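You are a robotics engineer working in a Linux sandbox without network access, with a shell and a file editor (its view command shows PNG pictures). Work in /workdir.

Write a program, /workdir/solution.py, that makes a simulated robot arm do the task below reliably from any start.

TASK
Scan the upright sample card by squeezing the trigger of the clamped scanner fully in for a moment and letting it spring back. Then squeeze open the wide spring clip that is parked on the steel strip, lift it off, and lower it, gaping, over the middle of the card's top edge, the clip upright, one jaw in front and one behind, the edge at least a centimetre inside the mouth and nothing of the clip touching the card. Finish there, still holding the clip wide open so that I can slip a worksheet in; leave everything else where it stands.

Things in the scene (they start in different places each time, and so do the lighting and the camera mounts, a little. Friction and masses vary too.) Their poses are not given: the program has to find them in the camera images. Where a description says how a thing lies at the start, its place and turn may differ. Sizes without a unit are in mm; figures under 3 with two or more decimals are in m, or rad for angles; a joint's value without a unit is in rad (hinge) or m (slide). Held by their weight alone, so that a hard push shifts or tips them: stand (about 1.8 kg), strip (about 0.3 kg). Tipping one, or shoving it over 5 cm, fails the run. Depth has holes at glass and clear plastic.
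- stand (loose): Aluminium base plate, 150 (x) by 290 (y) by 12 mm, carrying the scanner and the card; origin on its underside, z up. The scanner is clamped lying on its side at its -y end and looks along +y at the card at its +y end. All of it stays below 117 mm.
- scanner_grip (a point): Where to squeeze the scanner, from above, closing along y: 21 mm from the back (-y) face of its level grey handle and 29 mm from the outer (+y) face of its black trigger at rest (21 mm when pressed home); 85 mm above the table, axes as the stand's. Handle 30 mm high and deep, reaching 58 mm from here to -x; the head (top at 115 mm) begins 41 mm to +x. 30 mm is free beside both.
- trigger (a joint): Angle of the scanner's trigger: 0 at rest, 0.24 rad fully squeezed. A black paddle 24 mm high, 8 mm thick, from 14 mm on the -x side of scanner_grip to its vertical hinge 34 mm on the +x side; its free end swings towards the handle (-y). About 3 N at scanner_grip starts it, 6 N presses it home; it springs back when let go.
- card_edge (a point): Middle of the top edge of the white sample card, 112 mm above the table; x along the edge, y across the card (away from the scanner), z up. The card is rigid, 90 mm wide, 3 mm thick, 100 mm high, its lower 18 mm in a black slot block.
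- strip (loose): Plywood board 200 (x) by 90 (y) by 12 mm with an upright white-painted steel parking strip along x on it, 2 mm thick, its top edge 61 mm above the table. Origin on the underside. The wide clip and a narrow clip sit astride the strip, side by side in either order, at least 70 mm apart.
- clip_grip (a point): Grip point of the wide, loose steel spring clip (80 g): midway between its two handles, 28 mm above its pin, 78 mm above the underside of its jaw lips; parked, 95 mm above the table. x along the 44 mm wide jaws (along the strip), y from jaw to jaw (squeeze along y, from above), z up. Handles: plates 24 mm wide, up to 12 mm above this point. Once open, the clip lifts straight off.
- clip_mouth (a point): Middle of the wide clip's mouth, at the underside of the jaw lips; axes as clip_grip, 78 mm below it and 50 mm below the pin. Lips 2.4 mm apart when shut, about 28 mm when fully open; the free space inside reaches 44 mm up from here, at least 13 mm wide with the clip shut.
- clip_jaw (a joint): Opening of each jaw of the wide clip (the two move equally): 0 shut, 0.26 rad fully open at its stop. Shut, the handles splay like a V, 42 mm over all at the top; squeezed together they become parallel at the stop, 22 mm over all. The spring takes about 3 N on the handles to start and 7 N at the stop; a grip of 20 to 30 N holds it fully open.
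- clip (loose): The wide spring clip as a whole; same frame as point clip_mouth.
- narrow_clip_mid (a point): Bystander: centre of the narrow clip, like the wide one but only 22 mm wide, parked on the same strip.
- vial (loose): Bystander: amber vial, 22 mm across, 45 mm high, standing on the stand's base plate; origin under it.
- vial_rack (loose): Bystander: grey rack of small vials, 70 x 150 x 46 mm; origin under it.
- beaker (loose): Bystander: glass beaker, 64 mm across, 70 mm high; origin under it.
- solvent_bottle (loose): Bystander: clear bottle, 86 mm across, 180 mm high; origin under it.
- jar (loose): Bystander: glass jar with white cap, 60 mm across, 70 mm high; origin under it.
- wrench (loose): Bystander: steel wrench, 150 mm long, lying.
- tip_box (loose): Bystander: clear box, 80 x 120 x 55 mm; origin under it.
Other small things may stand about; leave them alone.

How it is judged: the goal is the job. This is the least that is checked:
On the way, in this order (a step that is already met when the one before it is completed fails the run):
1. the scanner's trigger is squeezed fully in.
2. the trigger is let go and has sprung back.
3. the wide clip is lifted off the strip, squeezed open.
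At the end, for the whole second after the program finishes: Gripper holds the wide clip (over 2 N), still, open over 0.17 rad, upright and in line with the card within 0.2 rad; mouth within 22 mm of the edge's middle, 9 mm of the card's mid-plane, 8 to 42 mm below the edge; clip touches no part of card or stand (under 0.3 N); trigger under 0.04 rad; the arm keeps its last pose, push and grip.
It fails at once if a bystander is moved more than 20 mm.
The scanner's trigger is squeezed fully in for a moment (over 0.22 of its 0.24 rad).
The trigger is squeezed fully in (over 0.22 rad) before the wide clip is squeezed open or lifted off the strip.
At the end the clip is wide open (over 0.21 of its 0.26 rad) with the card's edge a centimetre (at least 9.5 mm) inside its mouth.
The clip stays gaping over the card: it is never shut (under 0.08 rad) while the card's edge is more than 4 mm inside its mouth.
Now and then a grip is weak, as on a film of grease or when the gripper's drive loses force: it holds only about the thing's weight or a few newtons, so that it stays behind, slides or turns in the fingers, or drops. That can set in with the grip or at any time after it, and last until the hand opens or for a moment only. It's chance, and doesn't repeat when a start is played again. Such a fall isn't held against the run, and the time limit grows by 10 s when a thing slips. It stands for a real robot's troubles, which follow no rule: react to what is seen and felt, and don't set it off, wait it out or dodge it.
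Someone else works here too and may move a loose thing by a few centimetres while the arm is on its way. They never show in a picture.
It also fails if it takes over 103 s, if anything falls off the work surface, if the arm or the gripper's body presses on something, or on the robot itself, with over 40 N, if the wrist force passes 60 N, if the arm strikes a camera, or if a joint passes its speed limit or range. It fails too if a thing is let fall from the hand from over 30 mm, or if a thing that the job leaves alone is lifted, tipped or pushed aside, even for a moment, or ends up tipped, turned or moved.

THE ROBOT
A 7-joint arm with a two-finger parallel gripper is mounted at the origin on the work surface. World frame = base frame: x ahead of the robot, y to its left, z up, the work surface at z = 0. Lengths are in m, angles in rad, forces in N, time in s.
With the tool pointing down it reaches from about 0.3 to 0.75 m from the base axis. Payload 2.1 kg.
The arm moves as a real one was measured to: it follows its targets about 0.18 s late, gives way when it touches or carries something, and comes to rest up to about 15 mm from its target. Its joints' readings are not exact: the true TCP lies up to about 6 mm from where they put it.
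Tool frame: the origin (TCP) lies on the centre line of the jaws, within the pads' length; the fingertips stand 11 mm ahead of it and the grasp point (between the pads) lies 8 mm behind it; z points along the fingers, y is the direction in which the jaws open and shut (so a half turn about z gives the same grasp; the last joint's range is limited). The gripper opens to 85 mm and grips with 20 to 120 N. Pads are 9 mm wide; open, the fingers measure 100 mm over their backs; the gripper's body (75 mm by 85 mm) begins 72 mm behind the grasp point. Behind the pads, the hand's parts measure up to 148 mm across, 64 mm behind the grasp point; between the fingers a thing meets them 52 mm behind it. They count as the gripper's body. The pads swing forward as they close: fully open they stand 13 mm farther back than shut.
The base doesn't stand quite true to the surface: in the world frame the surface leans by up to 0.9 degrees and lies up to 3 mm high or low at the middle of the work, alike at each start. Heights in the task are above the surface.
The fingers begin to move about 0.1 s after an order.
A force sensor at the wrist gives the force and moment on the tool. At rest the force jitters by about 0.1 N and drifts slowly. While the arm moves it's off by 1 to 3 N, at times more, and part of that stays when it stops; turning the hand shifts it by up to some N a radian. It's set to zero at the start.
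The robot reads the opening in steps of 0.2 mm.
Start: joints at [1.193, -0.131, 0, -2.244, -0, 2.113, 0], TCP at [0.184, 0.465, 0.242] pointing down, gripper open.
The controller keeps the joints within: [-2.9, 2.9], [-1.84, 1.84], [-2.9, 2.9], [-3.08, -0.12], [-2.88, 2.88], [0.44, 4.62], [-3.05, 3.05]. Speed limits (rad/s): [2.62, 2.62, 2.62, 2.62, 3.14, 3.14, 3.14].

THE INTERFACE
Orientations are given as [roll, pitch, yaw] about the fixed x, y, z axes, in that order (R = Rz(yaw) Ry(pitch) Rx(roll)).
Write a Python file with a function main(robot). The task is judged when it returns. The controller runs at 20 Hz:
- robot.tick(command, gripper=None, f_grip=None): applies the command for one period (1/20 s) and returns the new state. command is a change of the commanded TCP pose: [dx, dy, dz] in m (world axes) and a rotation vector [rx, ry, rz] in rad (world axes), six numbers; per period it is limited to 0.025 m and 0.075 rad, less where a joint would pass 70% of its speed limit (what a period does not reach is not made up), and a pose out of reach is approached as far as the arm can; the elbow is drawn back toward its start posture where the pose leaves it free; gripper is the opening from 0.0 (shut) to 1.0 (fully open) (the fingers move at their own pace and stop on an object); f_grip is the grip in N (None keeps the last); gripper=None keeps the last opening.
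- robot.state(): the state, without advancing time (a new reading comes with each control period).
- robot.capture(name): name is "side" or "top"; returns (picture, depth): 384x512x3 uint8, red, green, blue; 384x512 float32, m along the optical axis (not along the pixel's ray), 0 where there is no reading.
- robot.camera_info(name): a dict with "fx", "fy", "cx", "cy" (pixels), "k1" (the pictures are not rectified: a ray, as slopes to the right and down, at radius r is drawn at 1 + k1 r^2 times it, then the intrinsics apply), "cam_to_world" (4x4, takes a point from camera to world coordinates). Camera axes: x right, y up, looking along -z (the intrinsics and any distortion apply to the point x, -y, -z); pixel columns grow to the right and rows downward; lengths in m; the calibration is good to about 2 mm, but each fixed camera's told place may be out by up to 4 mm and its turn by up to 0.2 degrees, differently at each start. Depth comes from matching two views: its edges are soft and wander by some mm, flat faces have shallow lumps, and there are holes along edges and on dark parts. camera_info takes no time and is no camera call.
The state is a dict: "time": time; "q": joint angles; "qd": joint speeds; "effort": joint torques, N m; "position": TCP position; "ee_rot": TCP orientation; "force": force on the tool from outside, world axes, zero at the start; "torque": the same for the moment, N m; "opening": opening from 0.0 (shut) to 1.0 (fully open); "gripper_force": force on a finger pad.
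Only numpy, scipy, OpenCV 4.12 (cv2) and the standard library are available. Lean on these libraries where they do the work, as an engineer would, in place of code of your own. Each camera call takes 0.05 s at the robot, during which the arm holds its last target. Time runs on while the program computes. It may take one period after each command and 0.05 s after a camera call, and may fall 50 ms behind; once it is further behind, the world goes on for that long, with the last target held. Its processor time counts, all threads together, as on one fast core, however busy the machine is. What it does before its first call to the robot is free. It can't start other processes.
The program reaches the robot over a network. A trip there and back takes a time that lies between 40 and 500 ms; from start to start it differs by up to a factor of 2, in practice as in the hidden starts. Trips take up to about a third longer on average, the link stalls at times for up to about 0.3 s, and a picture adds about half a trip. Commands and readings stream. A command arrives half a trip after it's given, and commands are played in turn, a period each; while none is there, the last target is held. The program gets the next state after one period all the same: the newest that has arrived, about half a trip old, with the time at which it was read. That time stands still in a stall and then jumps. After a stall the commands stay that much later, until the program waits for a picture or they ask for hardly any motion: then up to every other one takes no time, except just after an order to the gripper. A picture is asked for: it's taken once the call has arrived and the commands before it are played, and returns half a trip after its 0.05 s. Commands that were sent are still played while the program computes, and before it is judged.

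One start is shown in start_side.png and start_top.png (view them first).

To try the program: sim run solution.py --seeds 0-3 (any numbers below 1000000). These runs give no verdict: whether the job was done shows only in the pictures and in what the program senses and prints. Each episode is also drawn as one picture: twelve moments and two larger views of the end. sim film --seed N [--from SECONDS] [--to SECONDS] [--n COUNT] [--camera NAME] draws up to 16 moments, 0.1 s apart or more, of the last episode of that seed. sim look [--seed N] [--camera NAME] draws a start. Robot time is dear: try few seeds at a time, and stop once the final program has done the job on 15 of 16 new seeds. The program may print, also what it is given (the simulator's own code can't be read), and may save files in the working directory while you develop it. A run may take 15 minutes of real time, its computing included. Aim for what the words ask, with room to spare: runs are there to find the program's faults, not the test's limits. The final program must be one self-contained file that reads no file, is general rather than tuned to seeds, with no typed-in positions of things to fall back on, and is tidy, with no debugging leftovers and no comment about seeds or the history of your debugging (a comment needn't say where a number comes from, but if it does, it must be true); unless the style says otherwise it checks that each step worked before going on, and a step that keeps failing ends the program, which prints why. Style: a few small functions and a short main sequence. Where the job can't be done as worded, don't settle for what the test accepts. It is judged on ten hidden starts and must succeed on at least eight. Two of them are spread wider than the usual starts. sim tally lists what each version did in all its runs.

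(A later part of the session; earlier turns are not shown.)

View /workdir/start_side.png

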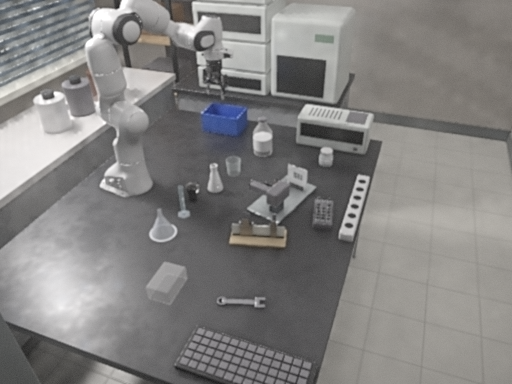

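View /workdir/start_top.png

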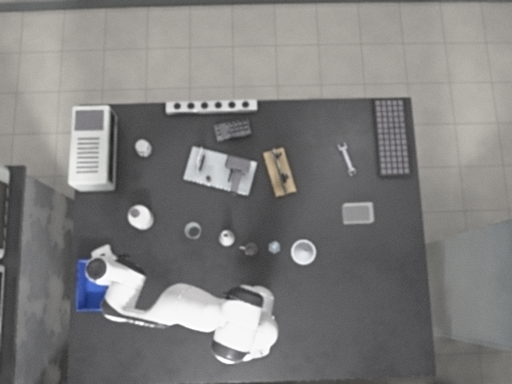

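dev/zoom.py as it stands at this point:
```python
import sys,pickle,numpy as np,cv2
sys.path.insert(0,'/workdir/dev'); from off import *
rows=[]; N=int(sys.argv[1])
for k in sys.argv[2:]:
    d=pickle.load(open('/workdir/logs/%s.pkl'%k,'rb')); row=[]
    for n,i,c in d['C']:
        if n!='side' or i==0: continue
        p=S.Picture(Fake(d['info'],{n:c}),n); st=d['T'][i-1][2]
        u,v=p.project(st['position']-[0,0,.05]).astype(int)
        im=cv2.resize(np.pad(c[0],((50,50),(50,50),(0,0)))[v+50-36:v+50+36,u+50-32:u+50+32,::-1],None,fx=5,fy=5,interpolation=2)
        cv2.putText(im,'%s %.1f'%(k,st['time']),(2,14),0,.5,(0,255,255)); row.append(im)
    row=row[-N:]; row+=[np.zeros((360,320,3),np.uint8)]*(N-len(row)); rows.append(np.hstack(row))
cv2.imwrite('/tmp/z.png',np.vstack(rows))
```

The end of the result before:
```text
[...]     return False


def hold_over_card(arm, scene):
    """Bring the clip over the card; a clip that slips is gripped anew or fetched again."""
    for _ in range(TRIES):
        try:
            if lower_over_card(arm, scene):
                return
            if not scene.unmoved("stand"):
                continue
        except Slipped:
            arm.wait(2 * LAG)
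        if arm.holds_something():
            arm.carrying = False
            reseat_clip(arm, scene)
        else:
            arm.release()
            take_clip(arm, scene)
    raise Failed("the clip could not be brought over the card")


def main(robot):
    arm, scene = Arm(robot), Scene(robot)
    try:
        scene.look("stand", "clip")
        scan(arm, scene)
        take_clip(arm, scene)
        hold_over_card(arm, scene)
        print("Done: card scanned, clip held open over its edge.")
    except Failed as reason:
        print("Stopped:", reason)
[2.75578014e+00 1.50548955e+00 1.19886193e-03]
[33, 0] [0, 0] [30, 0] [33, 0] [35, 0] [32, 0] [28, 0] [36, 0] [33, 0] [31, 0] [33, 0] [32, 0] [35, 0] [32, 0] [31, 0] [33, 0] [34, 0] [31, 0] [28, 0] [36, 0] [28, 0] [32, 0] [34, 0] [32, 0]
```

```bash
cd /workdir; sim run solution.py --seeds 100-107 | grep -v -E "printed"
```

```text
seed 100: ran (59.64 s, 0.09 s of it while the program computed)
  peaks (forces smoothed over 0.04 s; joint_speed as a share of its limit): {'wrist_N': 8.61, 'joint_speed': 0.29}
    Done: card scanned, clip held open over its edge.
seed 101: ran (54.65 s, 0.08 s of it while the program computed)
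  peaks (forces smoothed over 0.04 s; joint_speed as a share of its limit): {'wrist_N': 7.17, 'joint_speed': 0.29}
    Done: card scanned, clip held open over its edge.
seed 102: ran (61.54 s)
  peaks (forces smoothed over 0.04 s; joint_speed as a share of its limit): {'wrist_N': 5.86, 'joint_speed': 0.28}
    Done: card scanned, clip held open over its edge.
seed 103: ran (62.15 s, 0.05 s of it while the program computed)
  peaks (forces smoothed over 0.04 s; joint_speed as a share of its limit): {'wrist_N': 5.99, 'joint_speed': 0.22}
    Done: card scanned, clip held open over its edge.
seed 104: ran (53.04 s, 0.09 s of it while the program computed)
  peaks (forces smoothed over 0.04 s; joint_speed as a share of its limit): {'wrist_N': 7.22, 'joint_speed': 0.32}
    Done: card scanned, clip held open over its edge.
seed 105: ran (59.01 s)
  peaks (forces smoothed over 0.04 s; joint_speed as a share of its limit): {'wrist_N': 3.98, 'joint_speed': 0.32}
    Done: card scanned, clip held open over its edge.
seed 106: ran (52.21 s, 0.09 s of it while the program computed)
  peaks (forces smoothed over 0.04 s; joint_speed as a share of its limit): {'wrist_N': 6.83, 'joint_speed': 0.2}
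    Done: card scanned, clip held open over its edge.
seed 107: ran (50.53 s)
  peaks (forces smoothed over 0.04 s; joint_speed as a share of its limit): {'wrist_N': 5.22, 'joint_speed': 0.28}
    Done: card scanned, clip held open over its edge.
seed 100 drawn, picture: /workdir/pics/film_64_100.png
seed 101 drawn, picture: /workdir/pics/film_64_101.png
seed 102 drawn, picture: /workdir/pics/film_64_102.png
seed 103 drawn, picture: /workdir/pics/film_64_103.png
seed 104 drawn, picture: /workdir/pics/film_64_104.png
seed 105 drawn, picture: /workdir/pics/film_64_105.png
seed 106 drawn, picture: /workdir/pics/film_64_106.png
seed 107 drawn, picture: /workdir/pics/film_64_107.png
8 run
```

```bash
cd /workdir; sim run solution.py --seeds 108-115 | grep -v -E "printed|drawn"; sim tally | tail -2; cat > dev/ends.py <<'E'
import cv2,glob,numpy as np,sys
out=[]
for s in range(100,116):
    im=cv2.imread(sorted(glob.glob('pics/film_*_%d.png'%s))[-1])[675:,600:]
    c=cv2.resize(im[130:320,215:405],None,fx=2.5,fy=2.5,interpolation=2); cv2.putText(c,str(s),(4,20),0,.7,(0,255,255),2); out.append(c)
cv2.imwrite('/tmp/z.png',np.vstack([np.hstack(out[i:i+4]) for i in range(0,16,4)]))
E
python3 dev/ends.py
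```

View /tmp/z.png

```text
seed 108: ran (54.03 s, 0.08 s of it while the program computed)
  peaks (forces smoothed over 0.04 s; joint_speed as a share of its limit): {'wrist_N': 4.77, 'joint_speed': 0.33}
    Done: card scanned, clip held open over its edge.
seed 109: ran (57.43 s)
  peaks (forces smoothed over 0.04 s; joint_speed as a share of its limit): {'wrist_N': 8.06, 'joint_speed': 0.29}
    Done: card scanned, clip held open over its edge.
seed 110: ran (69.5 s, 0.06 s of it while the program computed)
  peaks (forces smoothed over 0.04 s; joint_speed as a share of its limit): {'wrist_N': 5.86, 'joint_speed': 0.37}
    Done: card scanned, clip held open over its edge.
seed 111: ran (51.48 s, 0.05 s of it while the program computed)
  peaks (forces smoothed over 0.04 s; joint_speed as a share of its limit): {'wrist_N': 5.78, 'joint_speed': 0.29}
    Done: card scanned, clip held open over its edge.
seed 112: ran (61.28 s)
  peaks (forces smoothed over 0.04 s; joint_speed as a share of its limit): {'wrist_N': 6.56, 'joint_speed': 0.3}
    Done: card scanned, clip held open over its edge.
seed 113: ran (65.13 s, 0.08 s of it while the program computed)
  peaks (forces smoothed over 0.04 s; joint_speed as a share of its limit): {'wrist_N': 3.82, 'joint_speed': 0.35}
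    Done: card scanned, clip held open over its edge.
seed 114: ran (60.44 s, 0.07 s of it while the program computed)
  peaks (forces smoothed over 0.04 s; joint_speed as a share of its limit): {'wrist_N': 8.23, 'joint_speed': 0.23}
    Done: card scanned, clip held open over its edge.
seed 115: ran (50.71 s)
  peaks (forces smoothed over 0.04 s; joint_speed as a share of its limit): {'wrist_N': 6.32, 'joint_speed': 0.32}
    Done: card scanned, clip held open over its edge.
8 run
version 15, dev/logged.py: 6 runs, on seeds 20-25; peak wrist force 8 N, highest fall 0 mm, largest shift of a thing to be left alone 2 mm
version 16, solution.py as it stands: 16 runs, on seeds 100-115; peak wrist force 9 N, highest fall 0 mm, largest shift of a thing to be left alone 4 mm
```

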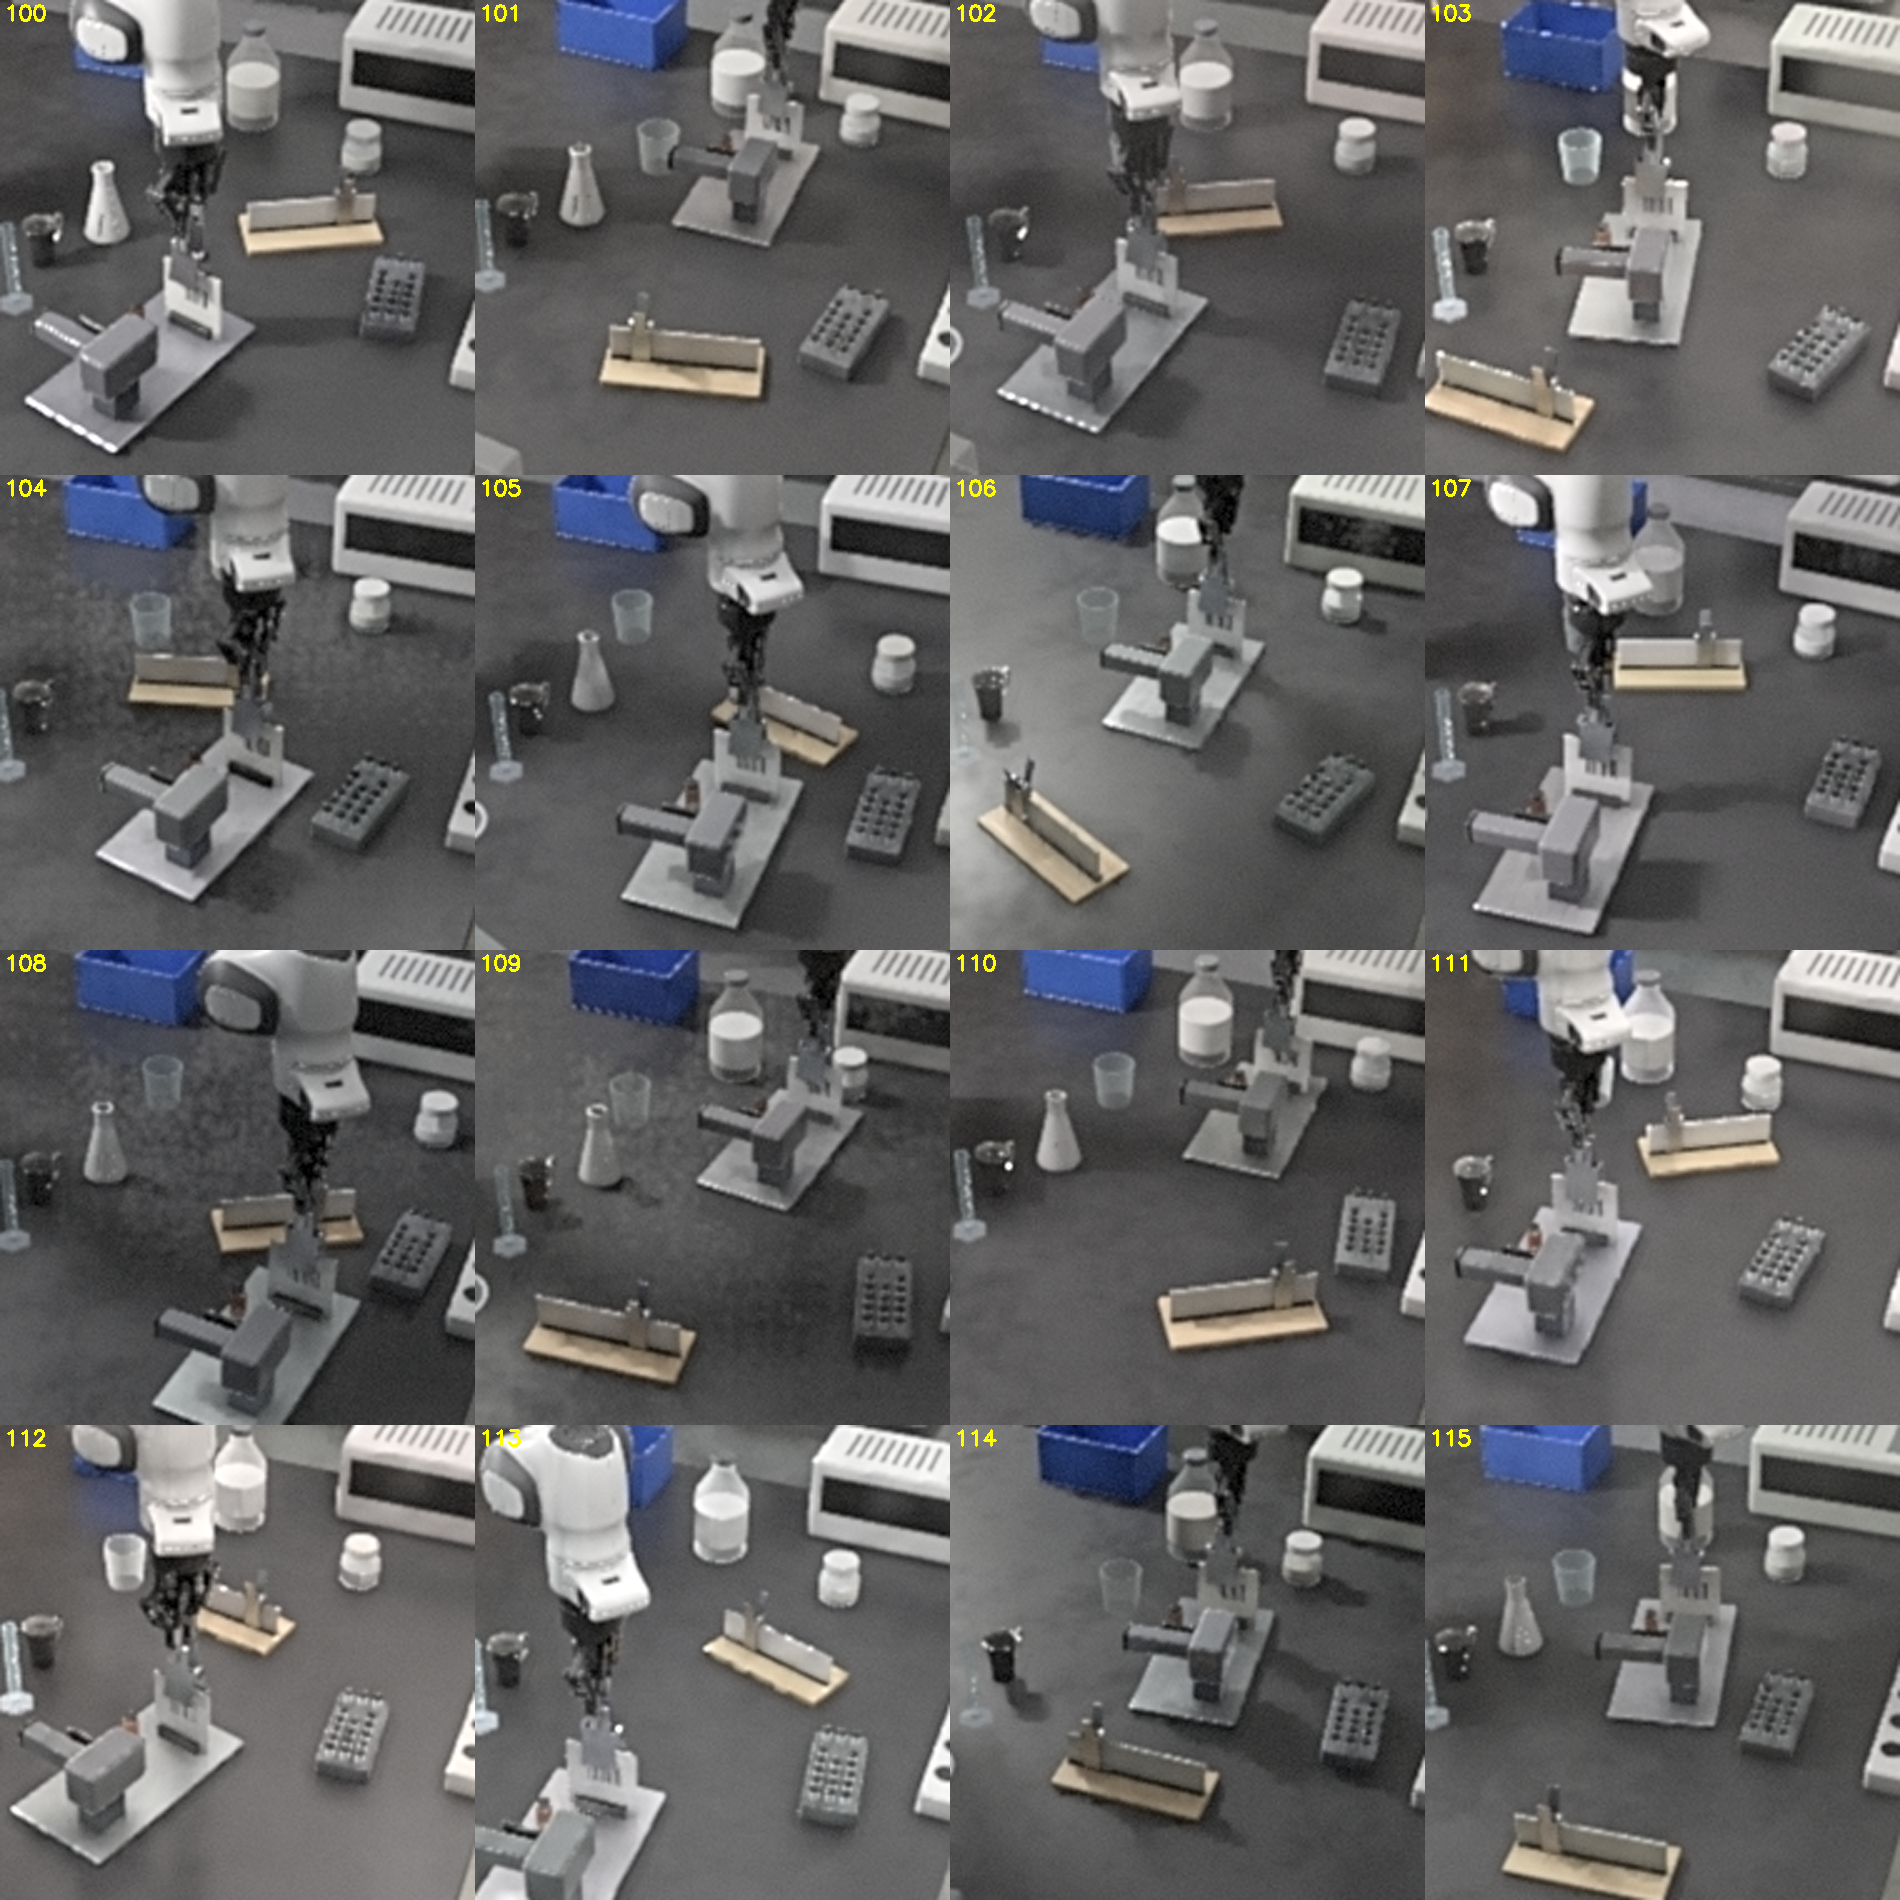

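View /workdir/pics/film_64_100.png

```bash
cd /workdir; sim film --seed 110 --from 8 --to 68 --n 16; cp $(ls -t pics/part*110* | head -1) /tmp/p.png
```

View /tmp/p.png

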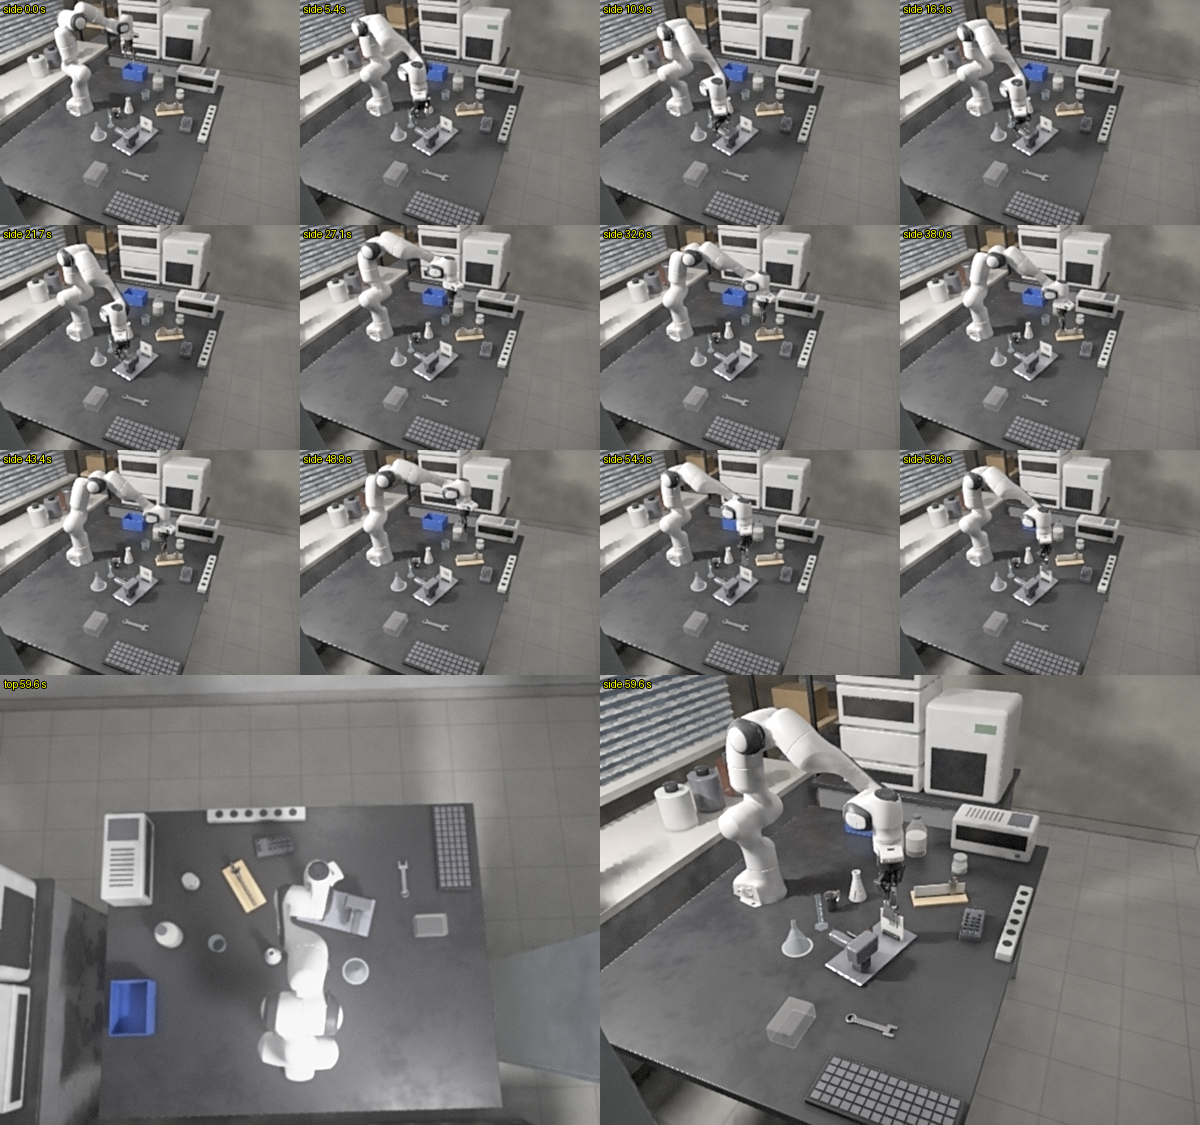

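```text
picture: /workdir/pics/part_1_110.png
```

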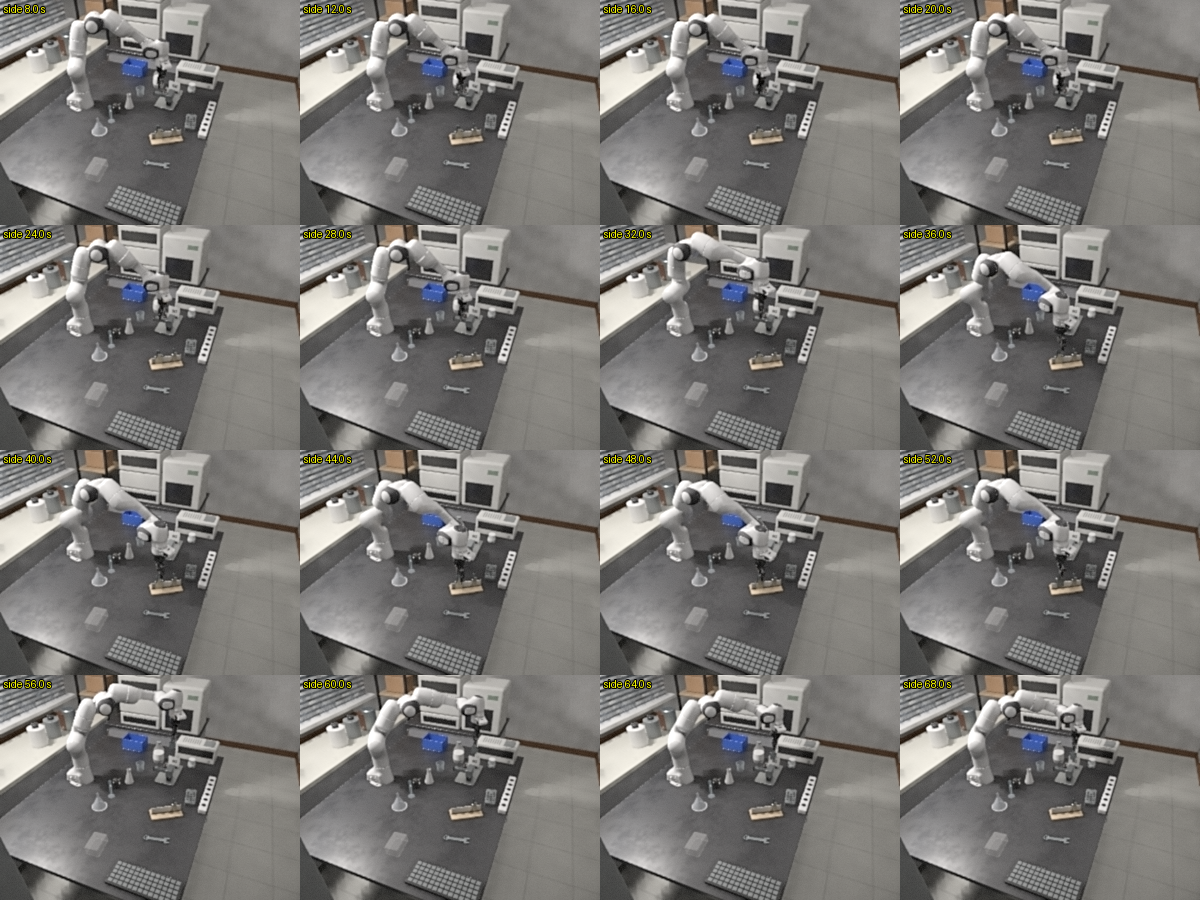

